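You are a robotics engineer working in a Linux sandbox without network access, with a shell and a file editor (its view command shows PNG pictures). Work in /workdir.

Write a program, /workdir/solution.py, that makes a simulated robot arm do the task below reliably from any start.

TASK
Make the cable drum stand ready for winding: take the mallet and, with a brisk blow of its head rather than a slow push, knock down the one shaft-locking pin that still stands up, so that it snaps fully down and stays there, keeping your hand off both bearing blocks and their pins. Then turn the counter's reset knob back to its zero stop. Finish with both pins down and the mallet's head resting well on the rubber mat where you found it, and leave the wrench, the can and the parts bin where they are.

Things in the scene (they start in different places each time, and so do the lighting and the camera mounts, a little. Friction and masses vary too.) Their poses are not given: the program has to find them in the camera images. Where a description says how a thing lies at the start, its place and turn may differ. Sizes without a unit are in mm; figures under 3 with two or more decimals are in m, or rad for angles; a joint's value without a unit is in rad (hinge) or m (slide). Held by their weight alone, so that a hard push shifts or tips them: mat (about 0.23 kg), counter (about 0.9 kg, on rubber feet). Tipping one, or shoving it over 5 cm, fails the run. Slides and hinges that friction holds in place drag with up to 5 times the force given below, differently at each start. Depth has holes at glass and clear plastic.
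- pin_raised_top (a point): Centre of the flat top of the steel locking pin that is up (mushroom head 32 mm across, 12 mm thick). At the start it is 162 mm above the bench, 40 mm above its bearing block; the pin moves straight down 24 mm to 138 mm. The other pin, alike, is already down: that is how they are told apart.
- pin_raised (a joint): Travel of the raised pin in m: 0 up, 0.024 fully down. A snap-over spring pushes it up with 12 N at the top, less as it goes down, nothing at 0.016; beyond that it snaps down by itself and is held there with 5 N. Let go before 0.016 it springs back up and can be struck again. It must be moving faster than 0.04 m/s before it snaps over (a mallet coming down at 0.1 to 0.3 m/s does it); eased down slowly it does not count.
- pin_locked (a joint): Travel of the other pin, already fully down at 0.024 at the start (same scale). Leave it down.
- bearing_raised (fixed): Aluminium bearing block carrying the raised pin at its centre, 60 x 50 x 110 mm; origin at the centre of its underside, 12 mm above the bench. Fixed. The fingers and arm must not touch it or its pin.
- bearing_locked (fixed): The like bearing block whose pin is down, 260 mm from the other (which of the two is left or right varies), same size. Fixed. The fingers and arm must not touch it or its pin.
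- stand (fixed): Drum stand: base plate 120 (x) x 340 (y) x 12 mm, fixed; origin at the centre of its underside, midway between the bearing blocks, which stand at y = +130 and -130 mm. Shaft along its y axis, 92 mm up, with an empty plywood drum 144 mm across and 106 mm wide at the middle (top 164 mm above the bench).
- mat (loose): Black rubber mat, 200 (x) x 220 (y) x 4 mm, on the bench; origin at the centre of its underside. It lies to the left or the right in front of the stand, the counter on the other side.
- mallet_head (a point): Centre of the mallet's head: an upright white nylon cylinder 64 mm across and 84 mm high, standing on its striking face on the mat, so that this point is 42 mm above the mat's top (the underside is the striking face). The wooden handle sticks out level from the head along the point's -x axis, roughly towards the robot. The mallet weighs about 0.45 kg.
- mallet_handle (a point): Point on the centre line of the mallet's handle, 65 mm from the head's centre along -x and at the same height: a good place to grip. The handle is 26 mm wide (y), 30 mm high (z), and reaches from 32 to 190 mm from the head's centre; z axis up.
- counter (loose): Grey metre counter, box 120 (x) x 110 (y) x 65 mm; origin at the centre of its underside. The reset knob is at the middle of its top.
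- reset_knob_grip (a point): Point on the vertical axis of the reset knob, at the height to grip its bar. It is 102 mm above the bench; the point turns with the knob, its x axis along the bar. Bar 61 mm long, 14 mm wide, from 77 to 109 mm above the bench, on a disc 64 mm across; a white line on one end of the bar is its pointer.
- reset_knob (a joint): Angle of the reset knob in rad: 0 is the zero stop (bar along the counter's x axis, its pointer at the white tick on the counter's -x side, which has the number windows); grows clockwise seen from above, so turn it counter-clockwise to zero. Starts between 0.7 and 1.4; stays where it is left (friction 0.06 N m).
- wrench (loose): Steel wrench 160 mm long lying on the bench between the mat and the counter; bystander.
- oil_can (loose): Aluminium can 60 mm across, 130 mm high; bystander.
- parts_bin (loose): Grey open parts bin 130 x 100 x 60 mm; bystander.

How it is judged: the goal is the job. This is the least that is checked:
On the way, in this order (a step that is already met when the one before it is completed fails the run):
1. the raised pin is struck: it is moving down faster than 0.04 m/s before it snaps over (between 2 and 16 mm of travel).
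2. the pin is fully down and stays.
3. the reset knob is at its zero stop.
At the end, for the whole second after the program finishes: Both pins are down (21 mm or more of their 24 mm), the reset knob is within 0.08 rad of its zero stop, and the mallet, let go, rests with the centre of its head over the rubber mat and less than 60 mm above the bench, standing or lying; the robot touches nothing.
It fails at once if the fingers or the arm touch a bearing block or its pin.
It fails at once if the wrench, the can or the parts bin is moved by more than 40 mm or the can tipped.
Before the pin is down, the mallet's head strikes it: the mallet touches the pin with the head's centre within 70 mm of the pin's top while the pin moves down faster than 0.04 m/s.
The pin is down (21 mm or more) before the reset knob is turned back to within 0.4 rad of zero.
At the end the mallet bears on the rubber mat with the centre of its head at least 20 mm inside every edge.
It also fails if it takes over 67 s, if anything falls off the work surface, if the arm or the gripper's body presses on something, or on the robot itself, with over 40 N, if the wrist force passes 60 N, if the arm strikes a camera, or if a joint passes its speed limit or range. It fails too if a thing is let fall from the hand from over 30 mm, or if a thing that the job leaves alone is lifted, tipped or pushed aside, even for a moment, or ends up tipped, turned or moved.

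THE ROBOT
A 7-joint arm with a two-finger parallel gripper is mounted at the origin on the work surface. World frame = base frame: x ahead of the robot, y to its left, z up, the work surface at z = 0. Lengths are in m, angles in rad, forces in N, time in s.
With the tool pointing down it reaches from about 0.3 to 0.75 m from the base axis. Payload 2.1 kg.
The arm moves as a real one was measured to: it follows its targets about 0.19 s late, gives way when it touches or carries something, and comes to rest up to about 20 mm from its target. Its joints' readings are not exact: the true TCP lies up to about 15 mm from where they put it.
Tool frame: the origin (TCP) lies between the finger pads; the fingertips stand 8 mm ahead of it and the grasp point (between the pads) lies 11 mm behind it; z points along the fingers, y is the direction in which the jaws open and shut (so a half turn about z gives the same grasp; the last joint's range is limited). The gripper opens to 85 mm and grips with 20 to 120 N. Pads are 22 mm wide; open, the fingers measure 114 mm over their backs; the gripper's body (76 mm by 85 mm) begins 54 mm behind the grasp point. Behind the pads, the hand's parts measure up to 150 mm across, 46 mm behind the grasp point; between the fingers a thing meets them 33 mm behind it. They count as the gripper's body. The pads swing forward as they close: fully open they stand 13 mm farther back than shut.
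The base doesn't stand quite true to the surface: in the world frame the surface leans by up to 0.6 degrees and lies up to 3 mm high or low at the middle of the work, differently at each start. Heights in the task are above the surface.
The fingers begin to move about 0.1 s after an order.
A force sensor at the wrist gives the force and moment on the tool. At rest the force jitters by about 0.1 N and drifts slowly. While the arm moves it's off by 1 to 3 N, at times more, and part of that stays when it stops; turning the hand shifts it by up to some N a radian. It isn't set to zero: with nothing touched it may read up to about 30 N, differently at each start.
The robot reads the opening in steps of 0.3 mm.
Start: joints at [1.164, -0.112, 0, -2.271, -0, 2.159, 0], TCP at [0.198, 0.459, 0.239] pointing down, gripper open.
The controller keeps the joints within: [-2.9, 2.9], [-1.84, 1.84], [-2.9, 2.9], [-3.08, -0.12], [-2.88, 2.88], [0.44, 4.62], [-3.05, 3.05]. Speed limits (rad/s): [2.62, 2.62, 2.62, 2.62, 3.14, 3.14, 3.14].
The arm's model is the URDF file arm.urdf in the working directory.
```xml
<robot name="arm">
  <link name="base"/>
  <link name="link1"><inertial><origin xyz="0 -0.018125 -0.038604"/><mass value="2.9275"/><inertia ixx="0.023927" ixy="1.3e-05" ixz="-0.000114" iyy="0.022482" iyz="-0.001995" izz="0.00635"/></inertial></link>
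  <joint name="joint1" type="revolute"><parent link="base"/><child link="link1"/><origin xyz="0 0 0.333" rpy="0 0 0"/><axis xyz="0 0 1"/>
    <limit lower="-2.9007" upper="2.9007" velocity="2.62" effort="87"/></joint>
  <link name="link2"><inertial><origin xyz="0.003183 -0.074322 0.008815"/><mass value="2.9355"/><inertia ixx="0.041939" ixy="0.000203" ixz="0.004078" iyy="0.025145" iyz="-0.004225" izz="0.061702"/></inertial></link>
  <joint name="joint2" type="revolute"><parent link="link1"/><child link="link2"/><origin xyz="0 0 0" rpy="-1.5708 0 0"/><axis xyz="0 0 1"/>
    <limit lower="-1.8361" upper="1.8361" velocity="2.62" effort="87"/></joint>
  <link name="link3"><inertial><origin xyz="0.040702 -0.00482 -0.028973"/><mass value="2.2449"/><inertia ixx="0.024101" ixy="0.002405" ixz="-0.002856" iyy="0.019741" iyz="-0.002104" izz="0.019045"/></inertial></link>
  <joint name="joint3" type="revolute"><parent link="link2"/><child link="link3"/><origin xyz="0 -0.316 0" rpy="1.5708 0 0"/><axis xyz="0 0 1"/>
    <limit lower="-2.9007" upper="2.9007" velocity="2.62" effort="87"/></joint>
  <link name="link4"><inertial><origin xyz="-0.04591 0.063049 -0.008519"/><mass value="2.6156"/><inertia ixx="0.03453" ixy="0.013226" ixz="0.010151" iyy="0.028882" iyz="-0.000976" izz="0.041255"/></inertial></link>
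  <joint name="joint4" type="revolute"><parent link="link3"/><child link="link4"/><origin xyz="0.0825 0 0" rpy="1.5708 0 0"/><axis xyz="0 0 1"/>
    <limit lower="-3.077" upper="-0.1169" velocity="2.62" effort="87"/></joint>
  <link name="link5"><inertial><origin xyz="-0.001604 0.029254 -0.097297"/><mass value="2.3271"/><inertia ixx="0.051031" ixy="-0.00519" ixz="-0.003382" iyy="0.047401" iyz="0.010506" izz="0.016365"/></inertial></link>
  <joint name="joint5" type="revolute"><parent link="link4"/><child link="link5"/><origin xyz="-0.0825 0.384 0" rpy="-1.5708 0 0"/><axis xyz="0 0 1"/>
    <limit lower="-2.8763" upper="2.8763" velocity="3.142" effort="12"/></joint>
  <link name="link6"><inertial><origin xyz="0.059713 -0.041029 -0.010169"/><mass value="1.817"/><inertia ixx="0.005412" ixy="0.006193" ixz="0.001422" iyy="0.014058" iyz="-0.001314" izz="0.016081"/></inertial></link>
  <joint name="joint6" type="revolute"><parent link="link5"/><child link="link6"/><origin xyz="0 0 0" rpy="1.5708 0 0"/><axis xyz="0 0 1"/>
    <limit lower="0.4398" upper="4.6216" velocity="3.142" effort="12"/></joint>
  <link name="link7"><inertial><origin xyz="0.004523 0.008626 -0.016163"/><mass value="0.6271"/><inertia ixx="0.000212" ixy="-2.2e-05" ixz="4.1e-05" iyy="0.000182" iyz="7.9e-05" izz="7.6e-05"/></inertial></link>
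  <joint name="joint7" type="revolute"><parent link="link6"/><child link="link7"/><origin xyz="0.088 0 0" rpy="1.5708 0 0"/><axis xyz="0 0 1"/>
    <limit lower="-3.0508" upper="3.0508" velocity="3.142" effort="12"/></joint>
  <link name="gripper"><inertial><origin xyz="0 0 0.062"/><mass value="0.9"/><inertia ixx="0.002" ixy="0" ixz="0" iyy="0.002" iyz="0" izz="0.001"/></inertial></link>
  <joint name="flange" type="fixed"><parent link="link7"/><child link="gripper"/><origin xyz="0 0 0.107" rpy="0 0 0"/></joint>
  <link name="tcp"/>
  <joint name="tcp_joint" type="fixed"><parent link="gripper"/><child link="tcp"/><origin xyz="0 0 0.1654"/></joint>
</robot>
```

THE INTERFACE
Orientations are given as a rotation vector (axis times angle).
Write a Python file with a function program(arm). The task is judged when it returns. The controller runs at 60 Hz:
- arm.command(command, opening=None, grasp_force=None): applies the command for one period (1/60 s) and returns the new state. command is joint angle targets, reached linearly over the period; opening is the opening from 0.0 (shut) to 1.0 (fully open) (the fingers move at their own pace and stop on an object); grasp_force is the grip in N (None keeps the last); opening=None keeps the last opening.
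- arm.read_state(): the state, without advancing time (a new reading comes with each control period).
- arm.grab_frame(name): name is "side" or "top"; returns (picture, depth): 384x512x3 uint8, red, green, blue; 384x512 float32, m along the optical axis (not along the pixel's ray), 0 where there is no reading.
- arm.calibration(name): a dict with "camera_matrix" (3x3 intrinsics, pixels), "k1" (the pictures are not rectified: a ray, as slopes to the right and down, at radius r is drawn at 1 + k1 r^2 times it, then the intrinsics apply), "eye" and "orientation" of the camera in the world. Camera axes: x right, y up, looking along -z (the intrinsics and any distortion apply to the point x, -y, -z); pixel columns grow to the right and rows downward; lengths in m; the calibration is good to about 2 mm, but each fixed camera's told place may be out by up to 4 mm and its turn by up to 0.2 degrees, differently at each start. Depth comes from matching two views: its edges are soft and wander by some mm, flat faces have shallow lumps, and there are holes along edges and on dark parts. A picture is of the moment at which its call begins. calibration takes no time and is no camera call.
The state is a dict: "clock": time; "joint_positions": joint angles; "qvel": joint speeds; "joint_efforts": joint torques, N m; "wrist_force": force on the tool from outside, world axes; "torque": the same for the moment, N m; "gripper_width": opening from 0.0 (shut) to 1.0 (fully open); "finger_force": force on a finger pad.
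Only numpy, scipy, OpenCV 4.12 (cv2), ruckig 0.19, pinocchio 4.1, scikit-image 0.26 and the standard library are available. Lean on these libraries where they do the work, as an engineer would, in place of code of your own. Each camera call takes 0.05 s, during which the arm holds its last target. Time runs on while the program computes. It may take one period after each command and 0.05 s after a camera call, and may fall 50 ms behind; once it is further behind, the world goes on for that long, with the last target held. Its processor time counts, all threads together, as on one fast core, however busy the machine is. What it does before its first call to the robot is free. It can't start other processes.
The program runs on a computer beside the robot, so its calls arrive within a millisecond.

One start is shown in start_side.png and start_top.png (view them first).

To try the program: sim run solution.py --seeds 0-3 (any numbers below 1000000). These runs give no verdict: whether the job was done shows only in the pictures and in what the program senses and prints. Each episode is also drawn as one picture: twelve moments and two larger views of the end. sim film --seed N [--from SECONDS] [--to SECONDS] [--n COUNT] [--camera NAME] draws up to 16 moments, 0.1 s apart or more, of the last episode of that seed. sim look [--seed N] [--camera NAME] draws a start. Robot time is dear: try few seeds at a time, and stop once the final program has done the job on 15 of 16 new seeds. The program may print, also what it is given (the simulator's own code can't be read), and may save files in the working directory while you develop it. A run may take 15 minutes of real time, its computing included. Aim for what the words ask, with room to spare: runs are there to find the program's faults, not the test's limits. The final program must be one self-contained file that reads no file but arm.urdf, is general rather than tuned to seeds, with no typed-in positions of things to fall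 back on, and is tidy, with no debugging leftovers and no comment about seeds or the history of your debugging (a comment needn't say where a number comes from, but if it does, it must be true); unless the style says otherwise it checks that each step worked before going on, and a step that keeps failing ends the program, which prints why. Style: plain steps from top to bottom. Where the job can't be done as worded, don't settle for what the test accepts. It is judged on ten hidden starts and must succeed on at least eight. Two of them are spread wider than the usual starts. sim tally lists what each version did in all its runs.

View /workdir/start_side.png

View /workdir/start_top.png

```bash
cd /workdir; ls -la; sim --help; sim run --help; sim look --help; nproc; python -V
```

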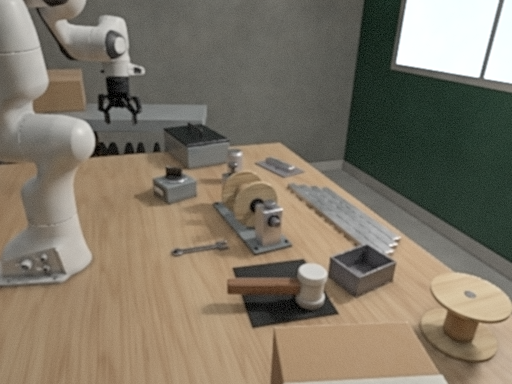

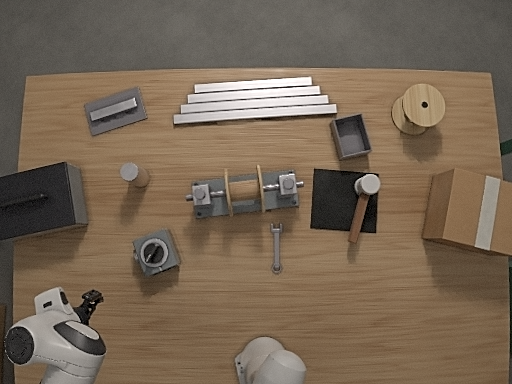

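```text
total 576
drwxr-xr-x  3 agent agent   4096 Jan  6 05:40 .
drwxr-xr-x 23 root  root    4096 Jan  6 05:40 ..
-rw-r--r--  1 agent agent   3548 Jan  1  1970 arm.urdf
drwxr-xr-x  2 agent agent   4096 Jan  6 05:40 pics
-rw-r--r--  1 agent agent 289043 Jan  1  1970 start_side.png
-rw-r--r--  1 agent agent 279165 Jan  1  1970 start_top.png
usage: sim [-h] {run,look,film,tally} ...

positional arguments:
  {run,look,film,tally}

options:
  -h, --help            show this help message and exit
usage: sim run [-h] [--seeds SEEDS] [--film] program

positional arguments:
  program

options:
  -h, --help     show this help message and exit
  --seeds SEEDS
  --film
usage: sim look [-h] [--seed SEED] [--camera CAMERA]

options:
  -h, --help       show this help message and exit
  --seed SEED
  --camera CAMERA
4
Python 3.13.15
```

```bash
cd /workdir; mkdir -p data; cat > cap.py <<'E'
import numpy as np, pickle, os, glob
def program(arm):
    d={'state':arm.read_state()}
    for n in('top','side'):
        d[n]=[arm.grab_frame(n) for _ in range(5)]
        d[n+'_cal']=arm.calibration(n)
    k=len(glob.glob('data/s*.pkl'))
    pickle.dump(d,open('data/s%d_%d.pkl'%(k,os.getpid()),'wb'))
    print(os.getcwd(),d['state'],d['top_cal'],d['side_cal'])
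E
sim run cap.py --seeds 0-1; ls data pics; sim film --help
```

```text
seed 0: ran (1.8 s)
  peaks (forces smoothed over 0.04 s; joint_speed as a share of its limit): {'wrist_N': 0.04, 'joint_speed': 0.0}
  printed:
    /workdir {'clock': 0.0, 'joint_positions': array([ 1.16397344e+00, -1.06206206e-01,  5.03880584e-05, -2.27068663e+00,
            3.87034138e-08,  2.15928253e+00,  4.97948091e-05]), 'qvel': array([-9.91968772e-04, -2.30937096e-04, -9.47704224e-04,  3.90276343e-05,
            3.76869706e-04,  8.67222148e-04,  4.52672854e-04]), 'joint_efforts': array([-7.32278153e-02, -2.77635591e+01, -1.83986099e-01,  2.31945354e+01,
            6.57331921e-01,  2.48892102e+00, -9.28376150e-03]), 'wrist_force': array([  4.22523147,   8.23371102, -13.79866212]), 'torque': array([ 0.20426056, -0.26073158, -0.09419399]), 'finger_force': 0.0, 'gripper_width': 1.0014754098360654} {'camera_matrix': array([[381.95421011,   0.        , 251.76282284],
           [  0.        , 381.95421011, 192.3139295 ],
           [  0.        ,   0.        ,   1.        ]]), 'k1': -0.12437908413261624, 'eye': array([0.38989235, 0.01240122, 1.26440548]), 'orientation': array([ 0.10686602, -0.09710032, -1.55630762])} {'camera_matrix': array([[385.58972732,   0.        , 253.00716817],
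           [  0.        , 385.58972732, 193.28566674],
           [  0.        ,   0.        ,   1.        ]]), 'k1': -0.0003814771165076625, 'eye': array([ 0.1914471 , -0.96949875,  0.60568781]), 'orientation': array([ 1.1258952 , -0.18589459, -0.31823753])}
seed 1: ran (1.8 s)
  peaks (forces smoothed over 0.04 s; joint_speed as a share of its limit): {'wrist_N': 0.04, 'joint_speed': 0.0}
  printed:
    /workdir {'clock': 0.0, 'joint_positions': array([ 1.16400543e+00, -1.06150866e-01,  5.87829275e-06, -2.27070991e+00,
            8.87575682e-06,  2.15936392e+00, -1.31435327e-05]), 'qvel': array([-7.68650788e-04,  7.38887889e-05,  6.53526383e-04,  7.52959236e-04,
            2.71505099e-04,  6.92524204e-04,  9.36556934e-05]), 'joint_efforts': array([-2.14857005e-01, -2.75294260e+01, -3.36282830e-01,  2.32881152e+01,
            6.69135352e-01,  2.51237403e+00, -9.77287024e-03]), 'wrist_force': array([ 1.25730418, -7.76900062, -3.55600138]), 'torque': array([-0.08710795,  0.02528032, -0.09594691]), 'finger_force': 0.0, 'gripper_width': 1.0014754098360654} {'camera_matrix': array([[381.95421011,   0.        , 251.76282284],
           [  0.        , 381.95421011, 192.3139295 ],
           [  0.        ,   0.        ,   1.        ]]), 'k1': -0.12437908413261624, 'eye': array([0.40181889, 0.04004181, 1.24629409]), 'orientation': array([ 0.0775447 , -0.11962504, -1.55232874])} {'camera_matrix': array([[385.58972732,   0.        , 253.00716817],
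           [  0.        , 385.58972732, 193.28566674],
           [  0.        ,   0.        ,   1.        ]]), 'k1': -0.0003814771165076625, 'eye': array([ 0.21277827, -0.96813816,  0.60721749]), 'orientation': array([ 1.13185636, -0.16655435, -0.28715632])}
2 run
data:
s0_915.pkl
s1_914.pkl

pics:
usage: sim film [-h] [--seed SEED] [--from START] [--to STOP] [--n N]
                [--camera CAMERA]

options:
  -h, --help       show this help message and exit
  --seed SEED
  --from START
  --to STOP
  --n N
  --camera CAMERA
```

```bash
cd /workdir; sed -i 's/^    print.*//' cap.py; sim run cap.py --seeds 2-11 | tail -3; ls data pics
cat > v.py <<'E'
import pickle,glob,cv2,numpy as np
fs=sorted(glob.glob('data/s*.pkl'))
for n in('top','side'):
    ims=[np.mean([f[0] for f in pickle.load(open(p,'rb'))[n]],0).astype('u1')[:,:,::-1] for p in fs]
    cv2.imwrite(f'm_{n}.png',np.vstack([np.hstack(ims[i:i+3]) for i in range(0,12,3)]))
E
python v.py
```

View /workdir/m_top.png

View /workdir/m_side.png

```text
seed 11: ran (1.8 s)
  peaks (forces smoothed over 0.04 s; joint_speed as a share of its limit): {'wrist_N': 0.04, 'joint_speed': 0.0}
10 run
data:
s0_915.pkl
s10_5483.pkl
s11_5486.pkl
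s1_914.pkl
s2_1854.pkl
s3_1850.pkl
s3_1852.pkl
s3_1857.pkl
s6_3667.pkl
s7_3670.pkl
s8_3676.pkl
s9_3673.pkl

pics:
```

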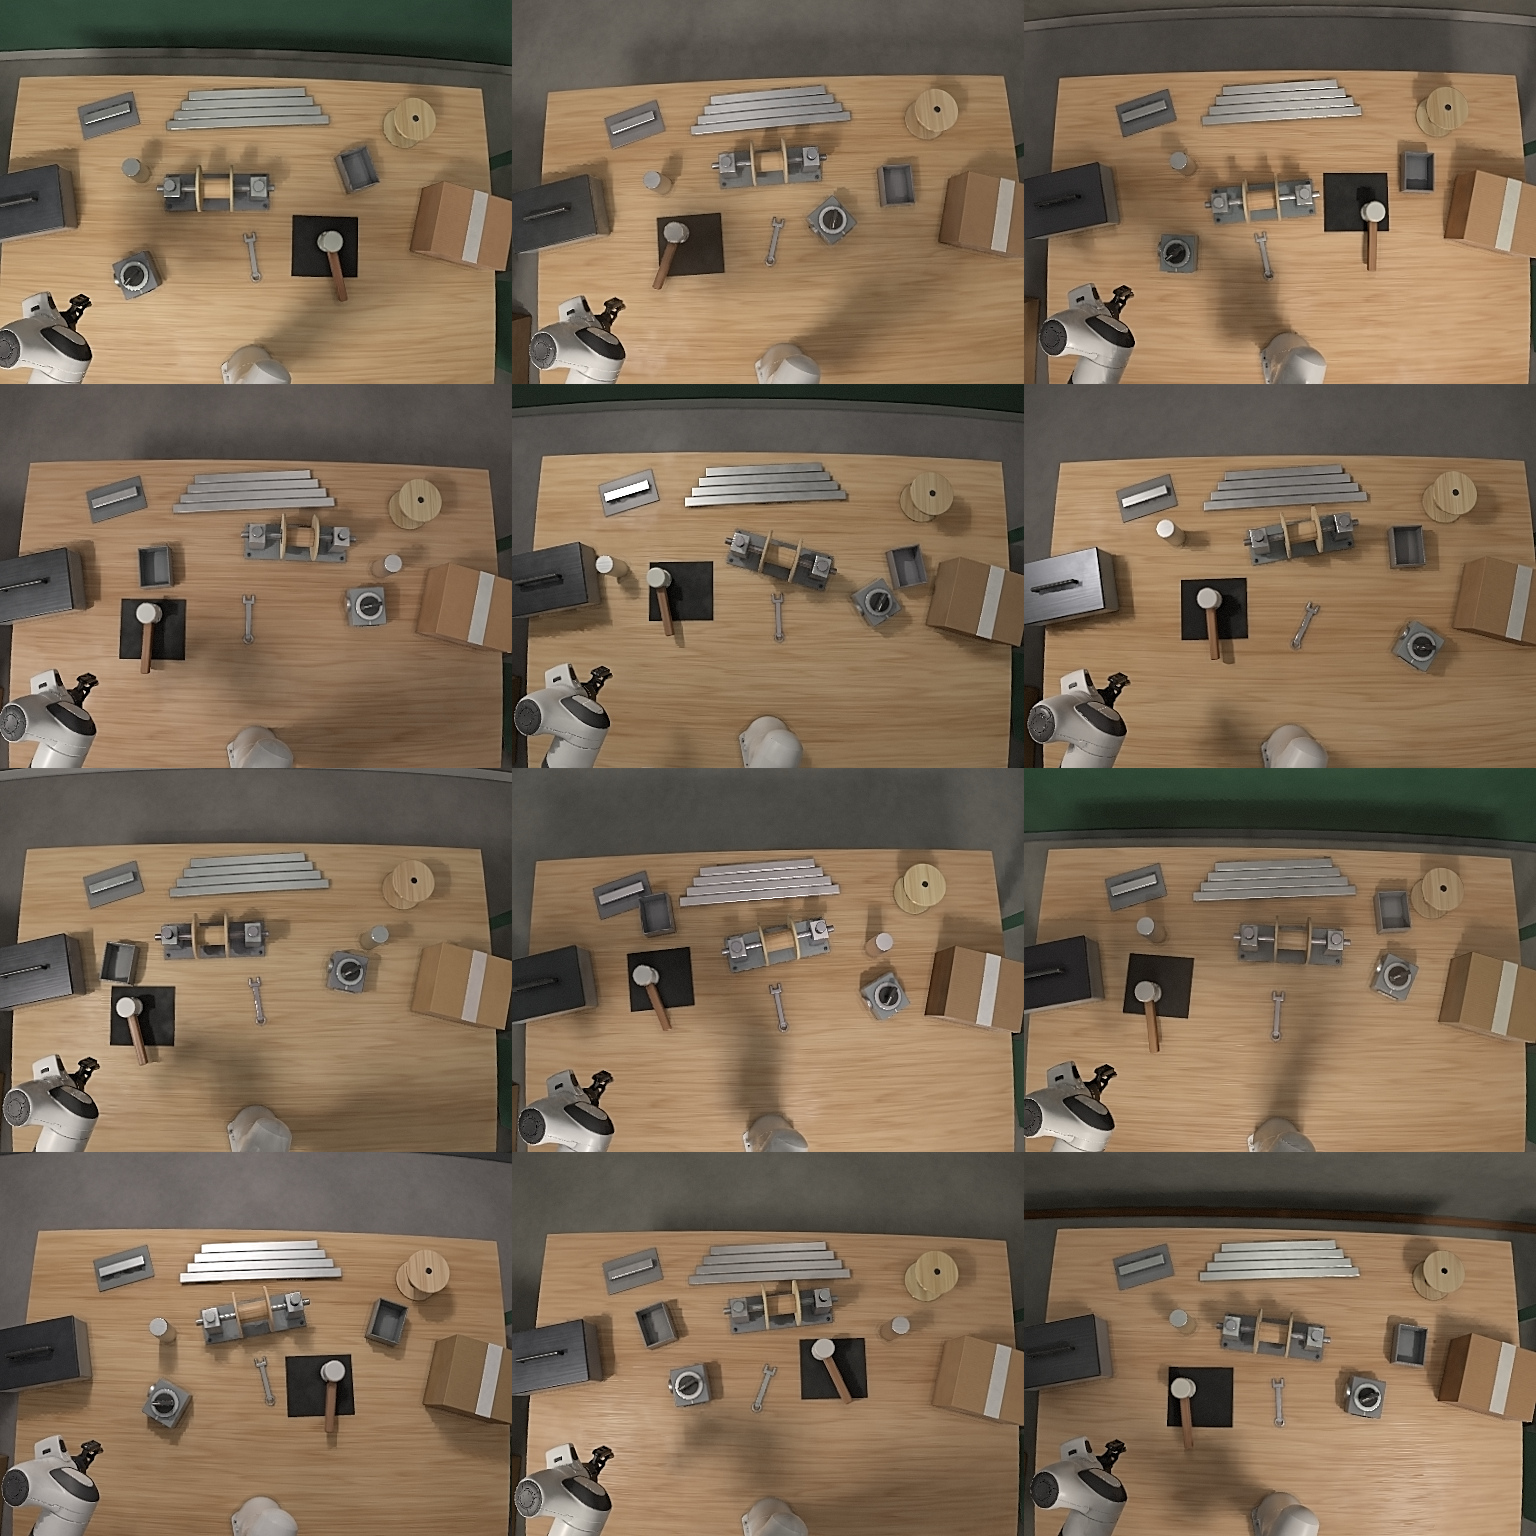

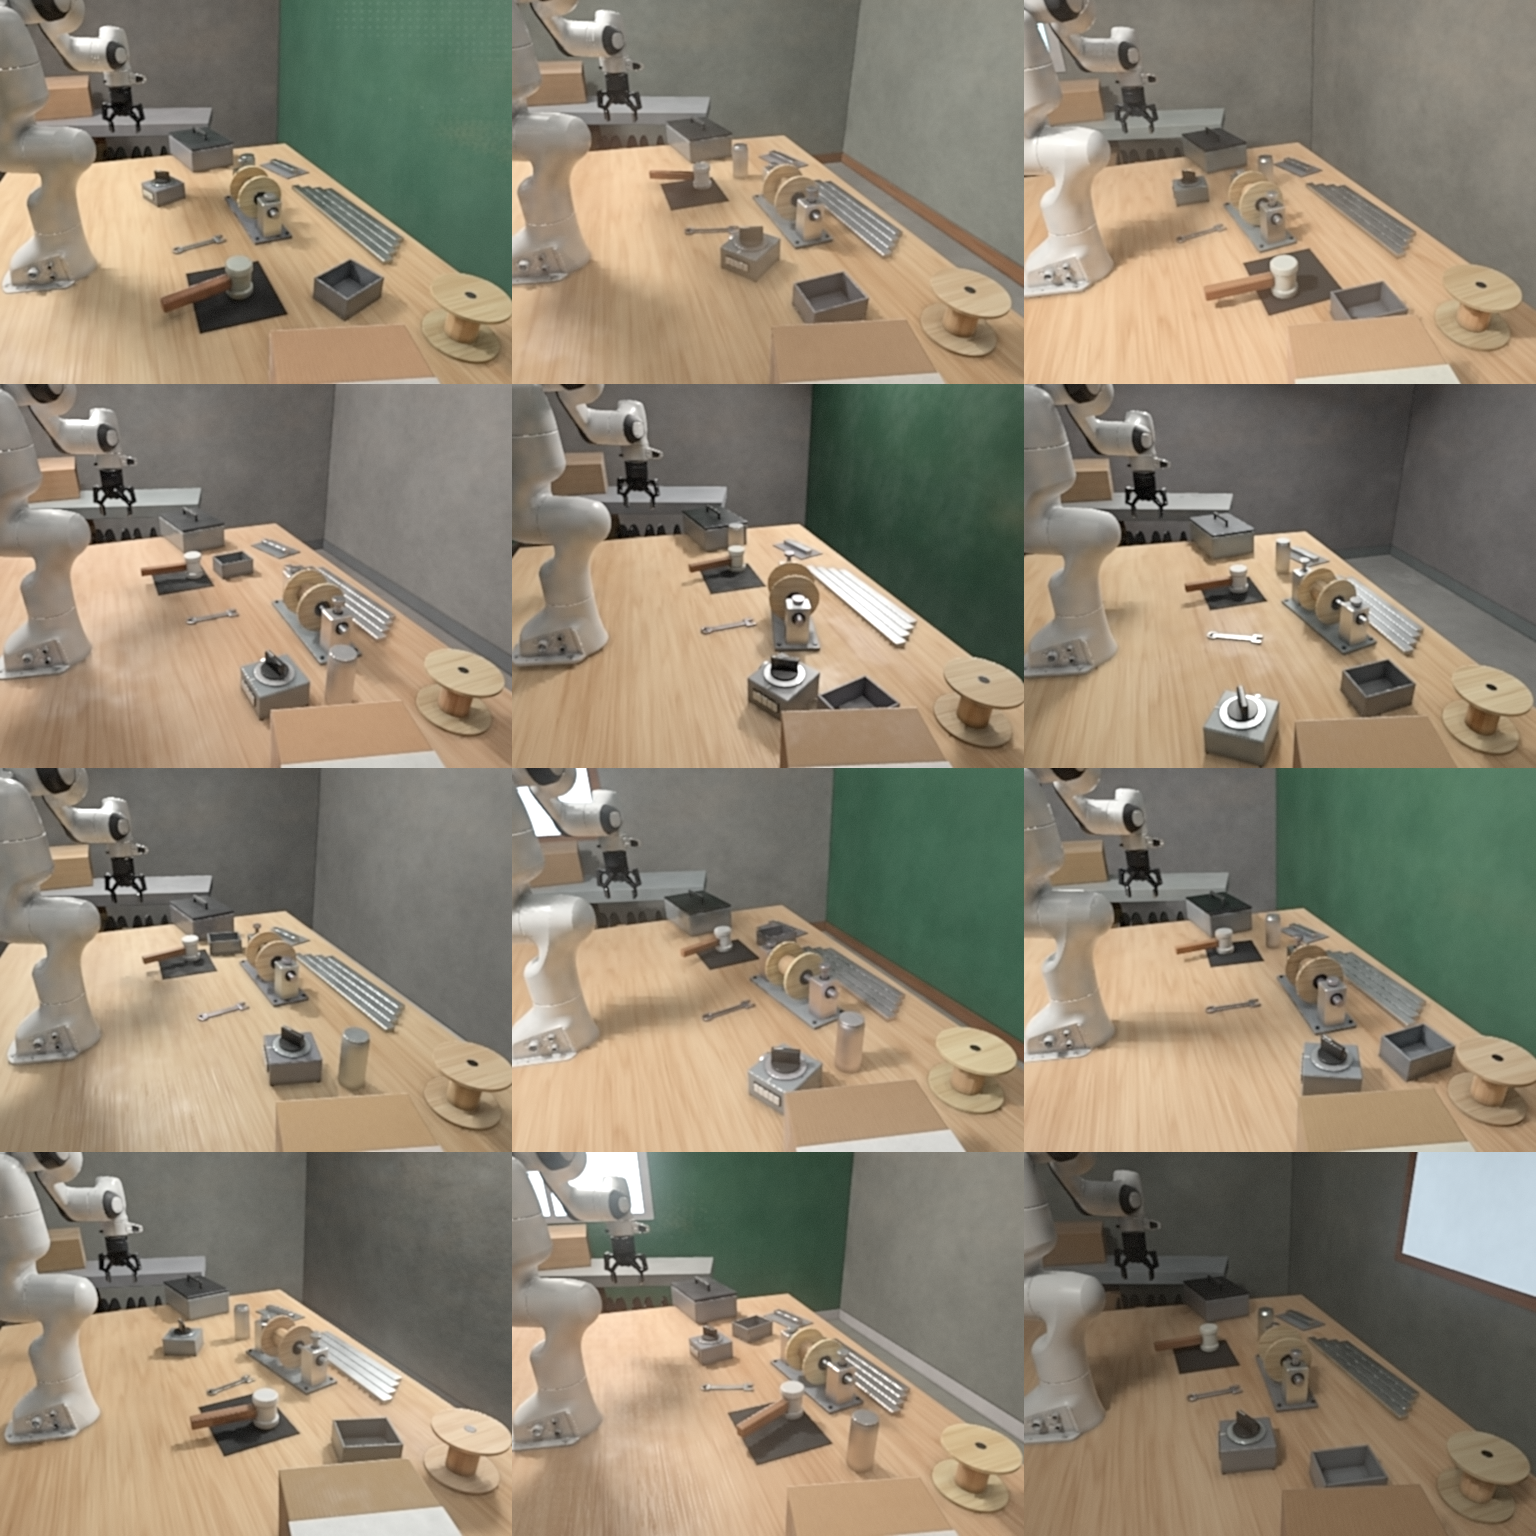

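```bash
cd /workdir; cat > v2.py <<'E'
import pickle,glob,cv2,numpy as np,sys,warnings
warnings.simplefilter('ignore')
from scipy.spatial.transform import Rotation as Ro
fs=sorted(glob.glob('data/s*.pkl'))
def cloud(cal,dep):
    K=cal['camera_matrix'];v,u=np.mgrid[:384,:512]
    xd=(u-K[0,2])/K[0,0];yd=(v-K[1,2])/K[1,1];x,y=xd,yd
    for _ in range(20):
        f=1+cal['k1']*(x*x+y*y);x,y=xd/f,yd/f
    return np.stack([x,-y,-np.ones_like(x)],-1)*dep[...,None]@Ro.from_rotvec(cal['orientation']).as_matrix().T+cal['eye']
if __name__=='__main__':
  rows=[]
  for p in fs[:3]:
    d=pickle.load(open(p,'rb'))
    D=np.array([f[1] for f in d['top']]);D[D==0]=np.nan
    print('temporal std',np.nanmedian(np.nanstd(D,0)))
    P=cloud(d['top_cal'],np.nanmedian(D,0));z=P[...,2]
    print(np.nanpercentile(z[280:330,200:400],[5,50,95]))
    im=cv2.applyColorMap(np.clip(np.nan_to_num(z+.01)/.19*255,0,255).astype('u1'),cv2.COLORMAP_TURBO);im[np.isnan(z)]=255
    c=np.mean([f[0] for f in d['top']],0).astype('u1')[:,:,::-1]
    rows.append(np.hstack([cv2.resize(a[130:310,100:400],None,fx=3,fy=3,interpolation=cv2.INTER_NEAREST) for a in(c,im)]))
  cv2.imwrite('t.png',np.vstack(rows))
E
python v2.py
```

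View /workdir/t.png

```text
temporal std 0.0024579577
[-0.00767545 -0.00443376 -0.00065241]
temporal std 0.0025176185
[0.00196195 0.00571178 0.0091636 ]
temporal std 0.0025395427
[-0.00857552 -0.00545608 -0.00211844]
```

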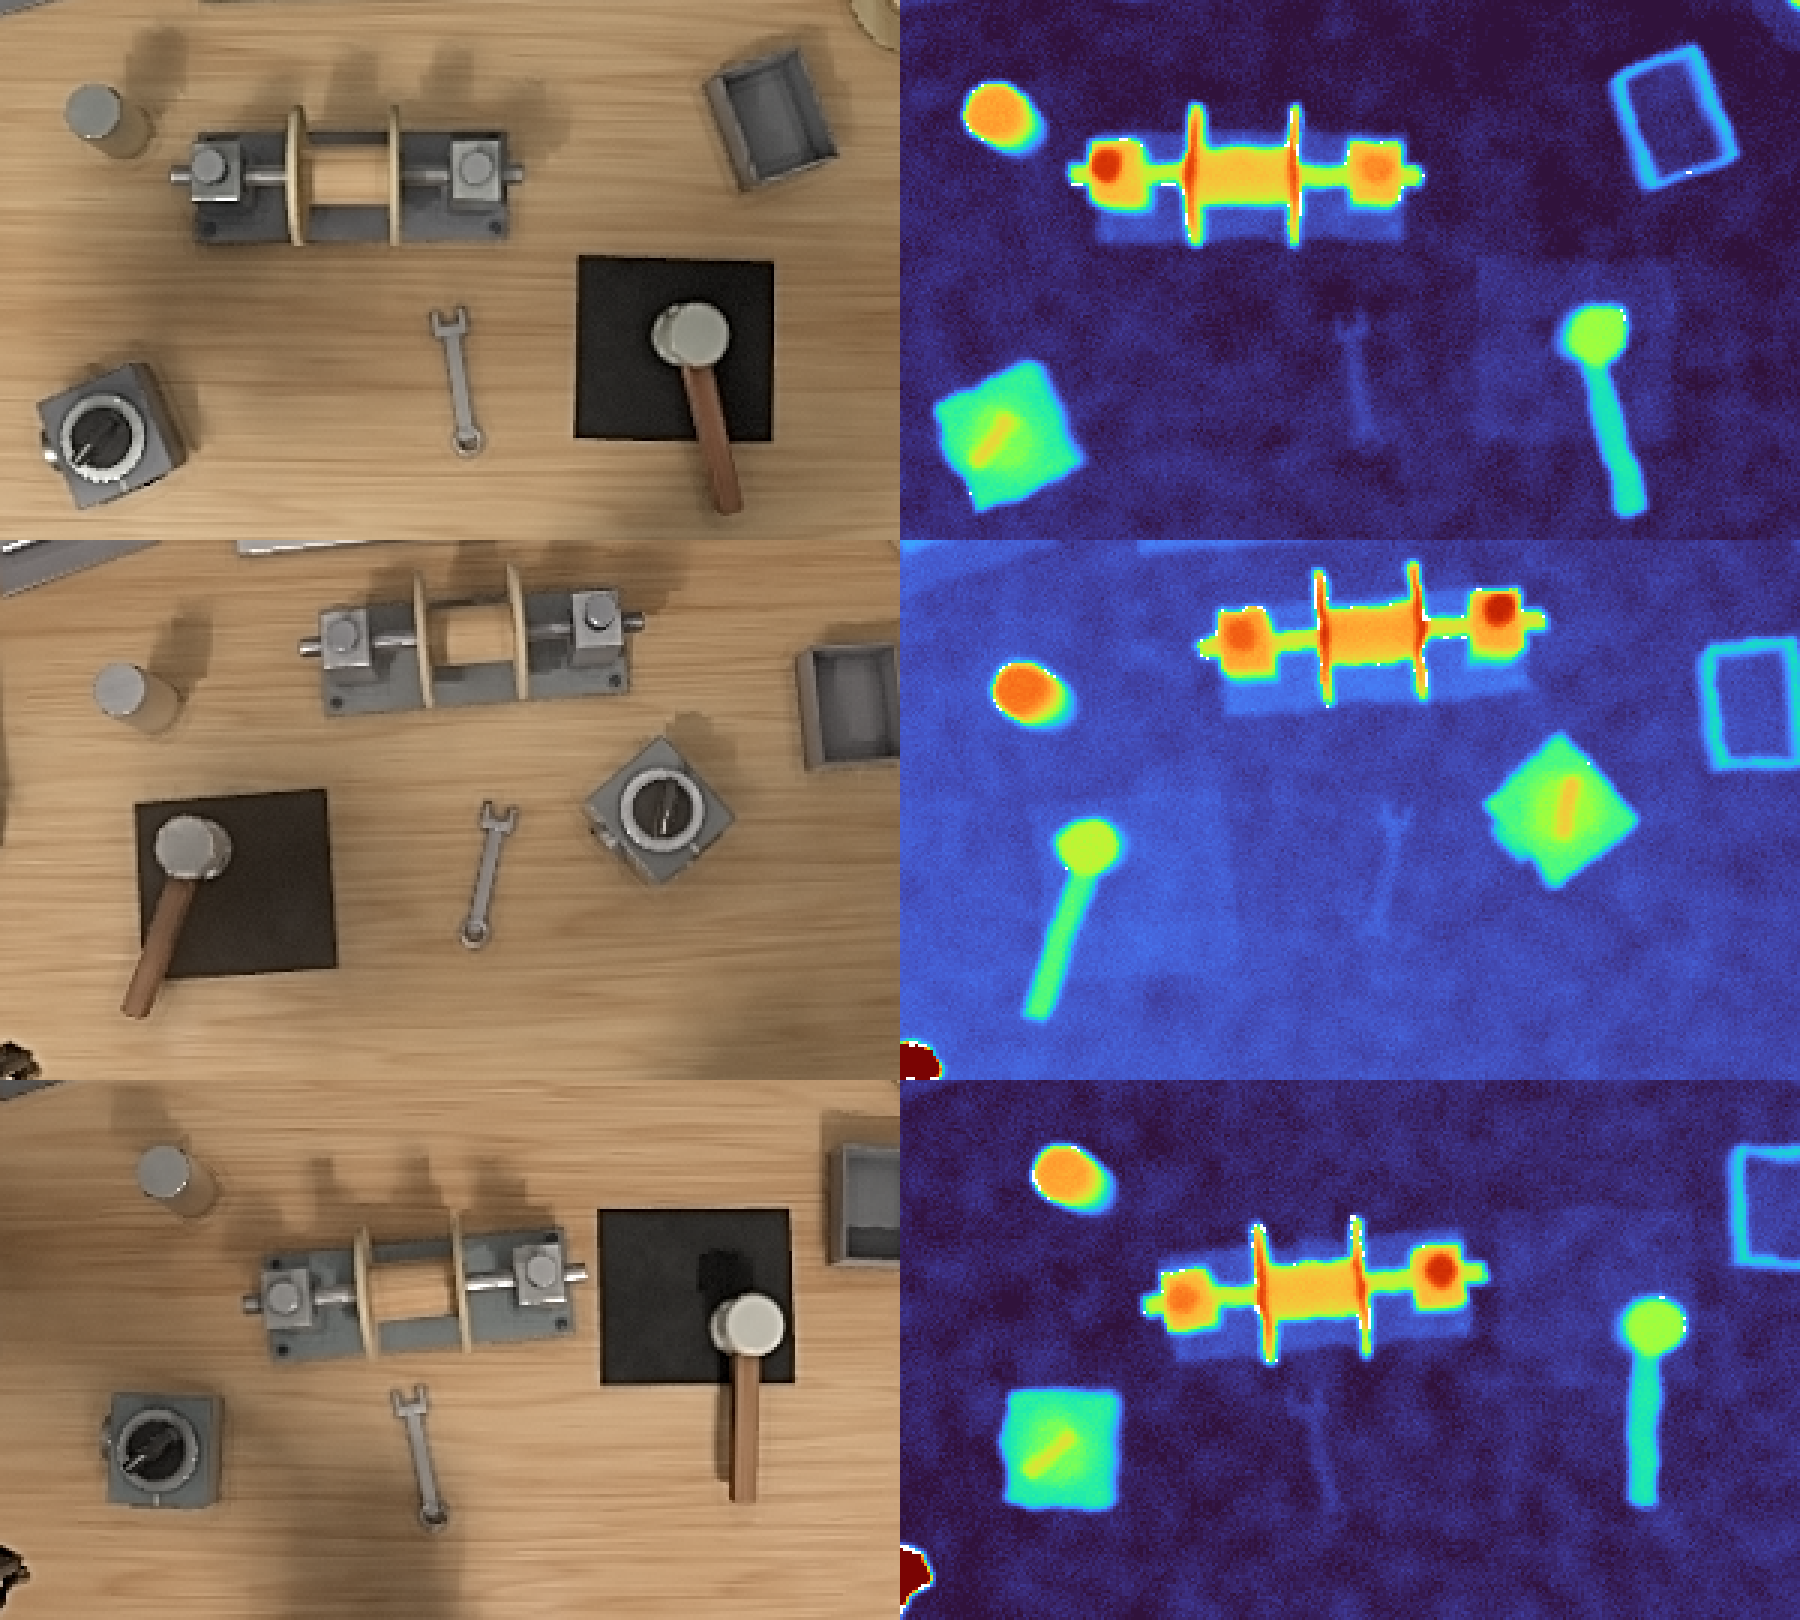

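```bash
cd /workdir; cat > per.py <<'E'
import cv2
import numpy as np
from scipy import ndimage, optimize
from scipy.spatial.transform import Rotation
cv2.setNumThreads(1)

CELL = 0.002
MAP_ORIGIN = np.array([0.10, -0.62])
MAP_SHAPE = (380, 620)

def rot2(a):
    return np.array([[np.cos(a), -np.sin(a)], [np.sin(a), np.cos(a)]])

class Camera:
    def __init__(self, cal):
        self.K, self.k1, self.eye = cal["camera_matrix"], cal["k1"], np.asarray(cal["eye"])
        self.R = Rotation.from_rotvec(cal["orientation"]).as_matrix() @ np.diag([1., -1, -1])
        self.dist = np.array([self.k1, 0, 0, 0])
        px = np.mgrid[:384, :512][::-1].reshape(2, -1).T.astype(np.float32)
        s = cv2.undistortPointsIter(px[:, None], self.K, self.dist, None, None, (cv2.TERM_CRITERIA_COUNT, 10, 0))[:, 0]
        self.rays = (np.c_[s, np.ones(len(s))] @ self.R.T).reshape(384, 512, 3)
    def project(self, p):
        c = (p - self.eye) @ self.R
        s = c[..., :2] / c[..., 2:]
        s = s * (1 + self.k1 * (s ** 2).sum(-1, keepdims=True))
        return s * np.diag(self.K)[:2] + self.K[:2, 2]
    def fuse(self, frames):
        d = np.array([f[1] for f in frames]); n = (d > 0).sum(0)
        depth = np.where(n > len(frames) // 2, d.sum(0) / np.maximum(n, 1), np.nan)
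        return np.mean([f[0] for f in frames], 0, dtype=np.float32), self.eye + self.rays * depth[..., None]

def fit_bench(P):
    p = P[::3, ::3].reshape(-1, 3)
    p = p[(np.abs(p[:, 2]) < 0.03) & (p[:, 0] > 0.15) & (p[:, 0] < 0.72) & (np.abs(p[:, 1]) < 0.55)]
    A = np.c_[p[:, :2], np.ones(len(p))]
    keep = np.abs(p[:, 2] - np.median(p[:, 2])) < 0.012
    for tol in (0.008, 0.005, 0.004, 0.004):
        c = np.linalg.lstsq(A[keep], p[keep, 2], rcond=None)[0]
        keep = np.abs(A @ c - p[:, 2]) < tol
    return c

def height_map(P, plane):
    P = cv2.resize(P.astype(np.float32), None, fx=2, fy=2, interpolation=cv2.INTER_LINEAR).reshape(-1, 3)
    P = P[np.isfinite(P[:, 2])]
    ij = np.rint((P[:, :2] - MAP_ORIGIN) / CELL).astype(int)
    ok = ((ij >= 0) & (ij < MAP_SHAPE)).all(1)
    H = np.full(MAP_SHAPE, -1, np.float32)
    h = (P[ok, 2] - P[ok, :2] @ plane[:2] - plane[2]).astype(np.float32)
    np.maximum.at(H, tuple(ij[ok].T), h)
    H = np.where(H < -0.5, cv2.morphologyEx(H, cv2.MORPH_CLOSE, np.ones((3, 3), np.uint8)), H)
    return np.maximum(H, 0)

def box(x, y, cx, cy, sx, sy):
    return (np.abs(x - cx) <= sx / 2) & (np.abs(y - cy) <= sy / 2)
def stand_shape(x, y):
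    ay = np.abs(y)
    def cyl(r, m): return (m & (np.abs(x) < r)) * (0.092 + np.sqrt(np.maximum(r * r - x * x, 0)))
    return np.max([0.012 * box(x, y, 0, 0, .12, .34), 0.122 * box(x, ay, 0, .13, .06, .05),
        0.150 * (np.hypot(x, ay - .13) < .016), cyl(.072, np.abs(ay - .049) < .004), cyl(.03, ay < .049), cyl(.01, ay < .17)], 0)
def mallet_shape(x, y):
    return np.maximum(0.088 * (np.hypot(x, y) < .032), 0.061 * box(x, y, -.095, 0, .19, .026))
def counter_shape(x, y):
    return np.max([0.065 * box(x, y, 0, 0, .12, .11), 0.077 * (np.hypot(x, y) < .032)], 0)
def bar_shape(x, y):
    return np.where(box(x, y, 0, 0, .061, .014), .109, np.where(np.hypot(x, y) < .032, .077, 0.066))

class Model:
    def __init__(self, shape, region, yaws):
        x, y = np.mgrid[-.22:.2205:.001, -.22:.2205:.001]
        z = ndimage.gaussian_filter(shape(x, y).astype(np.float32), 3)
        m = region(x, y)
        s = (slice(None, None, 3),) * 2
        self.pts = np.c_[x[s][m[s]], y[s][m[s]]]; self.z = z[s][m[s]]
        self.yaws = yaws
        r = int(np.ceil(np.linalg.norm(self.pts, axis=1).max() / (3 * CELL)))
        self.r = r
        g = np.stack(np.mgrid[-r:r + 1, -r:r + 1], -1) * 3 * CELL
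        self.templates = []
        for a in yaws:
            l = g @ rot2(a)
            w = region(l[..., 0], l[..., 1]).astype(np.float32)
            t = ndimage.map_coordinates(z, np.moveaxis((l + .22) * 1000, -1, 0), order=1)
            self.templates.append((t, w))
    def search(self, H):
        C = cv2.copyMakeBorder(cv2.blur(H, (3, 3))[::3, ::3], *[self.r] * 4, cv2.BORDER_CONSTANT, value=0)
        best = (np.inf,)
        for a, (t, w) in zip(self.yaws, self.templates):
            e = cv2.matchTemplate(C, t, cv2.TM_SQDIFF, mask=w) / w.sum()
            i = np.unravel_index(e.argmin(), e.shape)
            if e[i] < best[0]: best = (e[i], *(MAP_ORIGIN + np.array(i) * 3 * CELL), a)
        return np.array(best[1:])
    def refine(self, H, pose):
        S = cv2.GaussianBlur(H, (0, 0), 0.8)
        def res(p):
            return sample(S, self.pts @ rot2(p[2]).T + p[:2]) - self.z
        f = optimize.least_squares(res, pose, loss="soft_l1", f_scale=.008, x_scale=[.001, .001, .02], diff_step=None, max_nfev=25)
        return f.x, np.abs(f.fun).mean()
def sample(H, xy):
    return ndimage.map_coordinates(H, ((xy - MAP_ORIGIN) / CELL).T, order=1, output=float)

STAND = Model(stand_shape, lambda x, y: box(x, y, 0, 0, .16, .36), np.arange(-.9, .91, .1))
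MALLET = Model(mallet_shape, lambda x, y: (np.hypot(x, y) < .052) | box(x, y, -.105, 0, .21, .07), np.arange(-1.4, 1.41, .1))
COUNTER = Model(counter_shape, lambda x, y: box(x, y, 0, 0, .15, .14) & (np.hypot(x, y) > .0), np.arange(-1.5, 1.6, .15))
BAR = Model(bar_shape, lambda x, y: np.hypot(x, y) < .045, [])
E
cat > v3.py <<'E'
import pickle,glob,time
from per import *
tiles=[];hs=[]
for p in sorted(glob.glob('data/s*.pkl')):
    d=pickle.load(open(p,'rb'));t=time.process_time()
    cam=Camera(d['top_cal']);img,P=cam.fuse(d['top']);pl=fit_bench(P);H=height_map(P,pl)
    out={}
    for n,m in(('stand',STAND),('mallet',MALLET),('counter',COUNTER)):
        out[n]=m.refine(H,m.search(H))
    c=out['counter'][0]
    a=min(np.arange(0,np.pi,.15),key=lambda a:np.abs(sample(H,BAR.pts@rot2(a).T+c[:2])-BAR.z).mean())
    out['bar']=b=BAR.refine(H,[*c[:2],a])
    s=out['stand'][0]
    pins=[np.median(sample(H,s[:2]+rot2(s[2])@[0,k*.13]+np.mgrid[-2:3,-2:3].reshape(2,-1).T*.003)) for k in(1,-1)]
    print(p[5:],'%.2fs'%(time.process_time()-t),pl.round(4),np.round(pins,3),'knob %.2f'%((c[2]-b[0][2]-.27)%(np.pi/2)+.27),(1000*(b[0][:2]-c[:2])).round(1))
    print('   ',*[f'{n} {v[0].round(3)} {v[1]*1000:.1f}' for n,v in out.items()])
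    row=[]
    g=np.stack(np.mgrid[-.08:.08:.0007,-.08:.08:.0007],-1)
    for pose,h in((c,.066),(b[0],.109)):
        xy=g@rot2(pose[2]).T+pose[:2];uv=cam.project(np.dstack([xy,xy@pl[:2]+pl[2]+h])).astype('f4')
        row.append(cv2.remap(img,uv[...,0],uv[...,1],cv2.INTER_CUBIC)[...,::-1].clip(0,255).astype('u1'))
    tiles.append(np.hstack(row));hs.append(cv2.applyColorMap((H/.18*255).clip(0,255).astype('u1'),cv2.COLORMAP_TURBO)[::-1,::-1])
cv2.imwrite('t.png',np.vstack([np.hstack(tiles[i:i+3]) for i in range(0,12,3)]))
cv2.imwrite('t2.png',np.vstack([np.hstack(hs[i:i+2]) for i in range(0,4,2)]))
E
OMP_NUM_THREADS=1 OPENBLAS_NUM_THREADS=1 python v3.py
```

View /workdir/t.png

View /workdir/t2.png

```text
s0_915.pkl 0.37s [-0.0083  0.0023 -0.0022] [0.162 0.137] knob 1.64 [-8.7  3.4]
    stand [0.561 0.123 0.021] 8.7 mallet [ 0.401 -0.242  0.232] 6.7 counter [0.296 0.366 0.99 ] 15.9 bar [0.288 0.369 2.495] 5.0
s10_5483.pkl 0.33s [-0.0089  0.007   0.0083] [0.138 0.16 ] knob 0.90 [ 3.2 -1.7]
    stand [0.644 0.03  0.044] 9.1 mallet [ 0.438  0.334 -0.364] 9.0 counter [ 0.454 -0.163  0.684] 8.4 bar [ 0.458 -0.164  2.925] 5.1
s11_5486.pkl 0.32s [ 0.0026 -0.0036 -0.0061] [0.14  0.162] knob 0.86 [-3.2 -1.7]
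    stand [0.499 0.085 0.094] 8.5 mallet [ 0.458 -0.274 -0.053] 5.9 counter [ 0.331  0.359 -0.031] 9.0 bar [0.328 0.358 2.25 ] 5.9
s1_914.pkl 0.34s [-0.0021  0.0054  0.0047] [0.137 0.16 ] knob 1.43 [ 2.  -1.7]
    stand [ 0.671 -0.122 -0.024] 9.1 mallet [ 0.431  0.349 -0.046] 10.1 counter [ 0.457 -0.348  0.053] 8.7 bar [ 0.459 -0.35   1.769] 3.7
s2_1854.pkl 0.34s [0.0087 0.0003 0.    ] [0.16 0.14] knob 1.10 [ 1.6 -3.3]
    stand [ 0.586 -0.033 -0.268] 8.6 mallet [0.514 0.359 0.217] 7.3 counter [ 0.448 -0.347  0.565] 7.3 bar [ 0.449 -0.351  2.607] 3.6
s3_1850.pkl 0.31s [ 0.0022  0.0072 -0.0035] [0.161 0.135] knob 1.12 [0.5 0.8]
    stand [ 0.672 -0.031  0.188] 9.4 mallet [0.469 0.262 0.134] 6.9 counter [ 0.321 -0.399 -0.576] 8.3 bar [ 0.321 -0.398  1.447] 4.8
s3_1852.pkl 0.31s [-0.0006  0.0094  0.0028] [0.159 0.136] knob 0.88 [ 0.6 -2.1]
    stand [0.618 0.138 0.022] 9.3 mallet [ 0.394  0.407 -1.538] 15.3 counter [ 0.502 -0.3   -0.216] 8.3 bar [ 0.503 -0.302  2.045] 3.5
s3_1857.pkl 0.32s [-0.0067 -0.0007 -0.001 ] [0.138 0.161] knob 1.18 [ 4.2 -0.9]
    stand [ 0.626 -0.033  0.191] 9.0 mallet [0.527 0.399 0.396] 6.6 counter [ 0.441 -0.381  0.507] 10.1 bar [ 0.445 -0.382  2.473] 5.6
s6_3667.pkl 0.33s [-0.005   0.0005  0.0049] [0.161 0.137] knob 0.80 [-1.9 -0.2]
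    stand [ 0.626 -0.034 -0.04 ] 9.0 mallet [0.459 0.414 0.145] 6.9 counter [ 0.522 -0.369 -0.404] 9.5 bar [ 0.52  -0.369  1.94 ] 4.2
s7_3670.pkl 0.31s [ 0.0062  0.007  -0.0019] [0.139 0.162] knob 1.01 [ 0.6 -1.3]
    stand [0.649 0.041 0.213] 8.9 mallet [ 0.472 -0.218 -0.053] 7.1 counter [ 0.358  0.307 -0.473] 7.8 bar [0.359 0.306 1.659] 4.1
s8_3676.pkl 0.30s [-0.0062 -0.0047  0.0007] [0.137 0.16 ] knob 1.33 [ 1.3 -0. ]
    stand [ 0.687 -0.015  0.137] 9.7 mallet [ 0.553 -0.152  0.472] 5.8 counter [0.43  0.268 0.215] 8.0 bar [0.432 0.268 2.026] 4.7
s9_3673.pkl 0.32s [-0.0051 -0.0015  0.002 ] [0.139 0.162] knob 0.94 [ 1.  -0.3]
    stand [ 0.58   0.035 -0.103] 9.4 mallet [0.399 0.321 0.128] 6.7 counter [ 0.384 -0.268 -0.136] 8.9 bar [ 0.385 -0.268  2.069] 5.8
```

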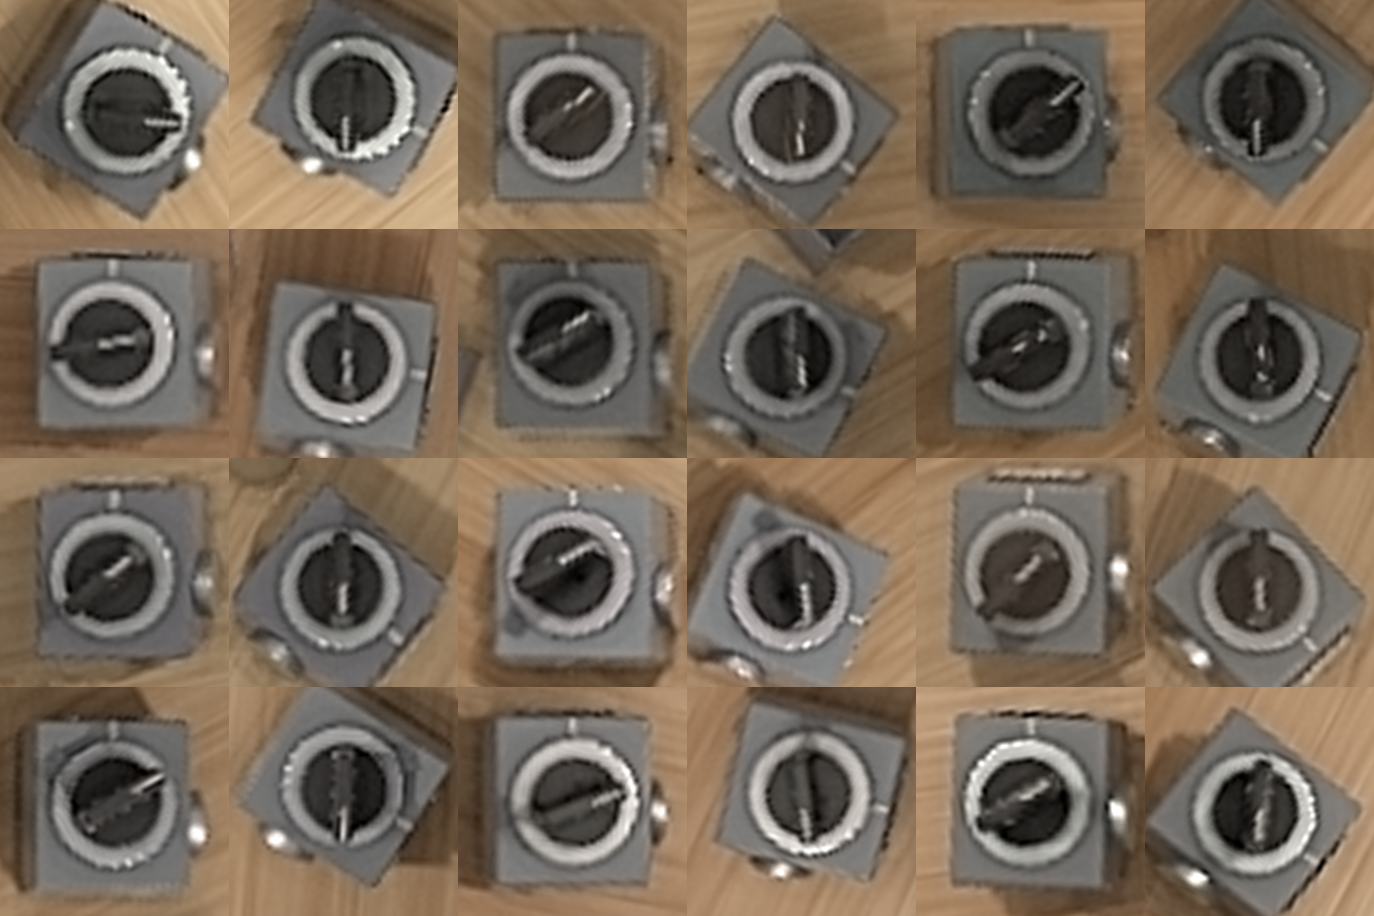

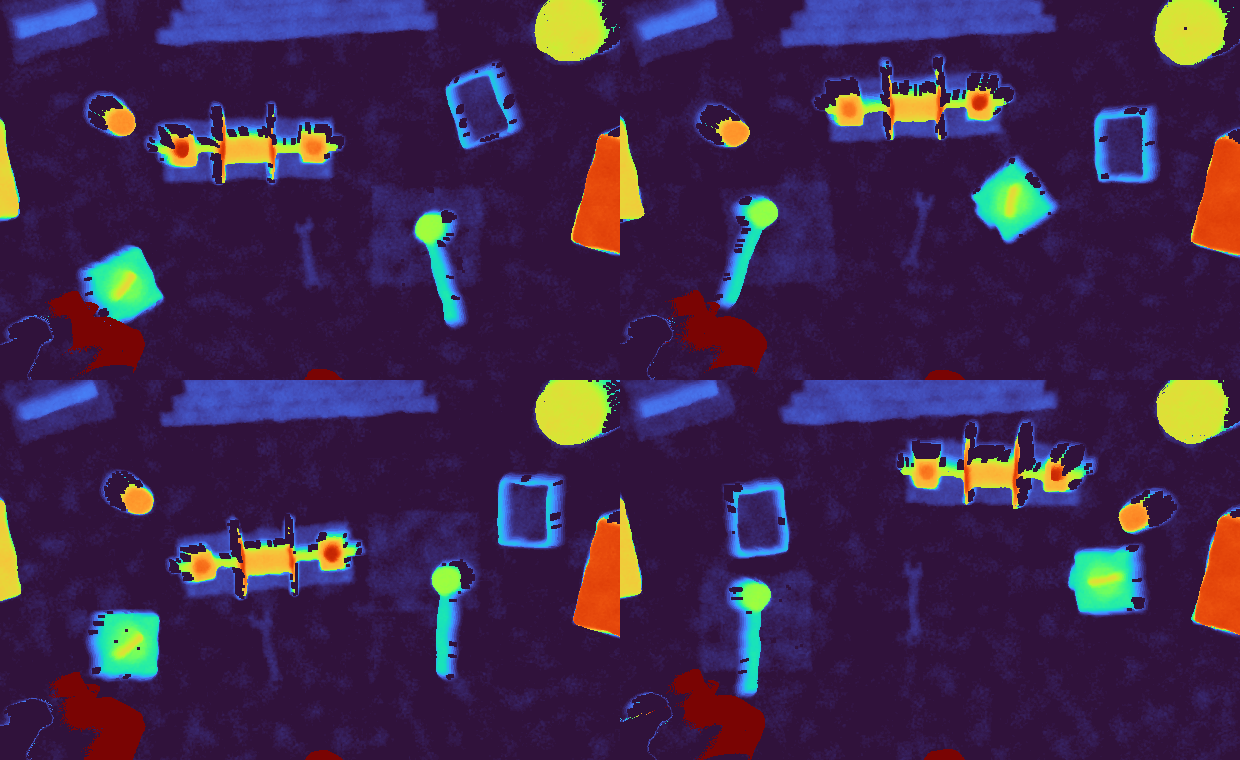

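```bash
cd /workdir; sed -i 's/ok = ((ij >= 0) & (ij < MAP_SHAPE)).all(1)/ok = ((ij >= 0) \& (ij < MAP_SHAPE)).all(1) \& (P[:, 2] < 0.19)/' per.py
OMP_NUM_THREADS=1 python v3.py | grep -A1 -E 's0_|s3_1852'
cat > e1_body.py <<'E'
import pinocchio as pin, pickle, os
M=pin.buildModelFromUrdf('arm.urdf');D=M.createData();F=M.getFrameId('tcp')
def fk(q):
    pin.framesForwardKinematics(M,D,np.asarray(q));return D.oMf[F].copy()
def down(yaw): return Rotation.from_euler('z',yaw).as_matrix()@np.diag([1.,-1,-1])
def ik(x,q):
    q=q.copy()
    for _ in range(10):
        T=fk(q);e=np.r_[x[:3]-T.translation,pin.log3(down(x[3])@T.rotation.T)]
        if np.abs(e).max()<1e-5:break
        J=pin.computeFrameJacobian(M,D,q,F,pin.LOCAL_WORLD_ALIGNED)[:,[0,1,3,4,5,6]]
        q[[0,1,3,4,5,6]]+=np.linalg.solve(J,e)
    return q
def pose(q):
    T=fk(q);return np.r_[T.translation,np.arctan2(T.rotation[1,0],T.rotation[0,0])]
def program(arm):
    log=[];shots=[]
    cam=Camera(arm.calibration('top'))
    img,P=cam.fuse([arm.grab_frame('top') for _ in range(4)]);pl=fit_bench(P);H=height_map(P,pl)
    o={n:m.refine(H,m.search(H))[0] for n,m in(('stand',STAND),('mallet',MALLET),('counter',COUNTER))}
    S={'q':arm.read_state()['joint_positions'].copy()};S['x']=pose(S['q']);print(S['x'],o)
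    def step(x,op=None):
        S['q']=ik(x,S['q']);S['x']=x;s=arm.command(S['q'],op)
        log.append(np.r_[s['clock'],x,pose(s['joint_positions']),s['wrist_force'],s['torque'],s['gripper_width'],S['q'],s['joint_positions'],s['finger_force']])
    def move(x,T,w=.8,op=None):
        a=S['x'];x=np.array(x)
        for t in np.arange(1,int(T*60)+1)/int(T*60): step(a+(x-a)*(10*t**3-15*t**4+6*t**5),op)
        for _ in range(int(w*60)):step(x,op)
    def shot():
        shots.append(dict(s=arm.read_state(),top=[arm.grab_frame('top') for _ in range(3)],side=[arm.grab_frame('side') for _ in range(3)]))
    c=o['counter'];m=o['mallet'];g=m[:2]-.065*rot2(m[2])[:,0]
    move([*c[:2],.25,.5],1.5);move([*c[:2],.16,.5],1,op=0);shot()
    move([*c[:2],.16,1.5],1.5,op=.6);shot()
    move([*c[:2],.25,1.5],1,0);move([.45,0,.3,0],1.5,0);move([*g,.25,m[2]],1.5,op=1);move([*g,.15,m[2]],1);shot()
    move([*g,.3,0],1,0);move([.55,0,.3,0],1.5)
    move([.55,0,.24,0],.5);move([.55,0,.3,0],.5)
    for k in range(5):move([.55+.002*(k+1),0,.3,0],.1,.4)
    for k in range(5):move([.56,0,.3-.002*(k+1),0],.1,.4)
    pickle.dump(dict(log=np.array(log),shots=shots,o=o,pl=pl,cal={n:arm.calibration(n) for n in('top','side')}),open('data/e1_%.3f.pkl'%c[0],'wb'))
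E
cat per.py e1_body.py > e1.py; sim run e1.py --seeds 0-0; ls data pics
```

```text
s0_915.pkl 0.36s [-0.0083  0.0023 -0.0022] [0.162 0.137] knob 1.10 [-1.8  1.4]
    stand [0.561 0.123 0.021] 8.7 mallet [ 0.401 -0.242  0.232] 6.7 counter [0.289 0.368 0.454] 8.6 bar [0.288 0.369 2.5  ] 5.0
--
s3_1852.pkl 0.31s [-0.0006  0.0094  0.0028] [0.159 0.136] knob 0.88 [ 0.6 -2.1]
    stand [0.618 0.138 0.022] 9.3 mallet [0.394 0.408 0.246] 7.6 counter [ 0.502 -0.3   -0.216] 8.3 bar [ 0.503 -0.302  2.045] 3.5
seed 0: ran (26.59 s, 0.29 s of it while the program computed)
  peaks (forces smoothed over 0.04 s; joint_speed as a share of its limit): {'wrist_N': 4.85, 'joint_speed': 0.87}
  printed:
    [0.19768757 0.45880234 0.23666847 1.16395471] {'stand': array([ 0.67000853, -0.12257605, -0.02587555]), 'mallet': array([ 0.42681626,  0.34869702, -0.05117692]), 'counter': array([ 0.45712321, -0.34761643,  0.05625364])}
seed 0 drawn, picture: /workdir/pics/film_13_0.png
1 run
data:
e1_0.457.pkl
s0_915.pkl
s10_5483.pkl
s11_5486.pkl
s1_914.pkl
s2_1854.pkl
s3_1850.pkl
s3_1852.pkl
s3_1857.pkl
s6_3667.pkl
s7_3670.pkl
s8_3676.pkl
s9_3673.pkl

pics:
film_13_0.png
```

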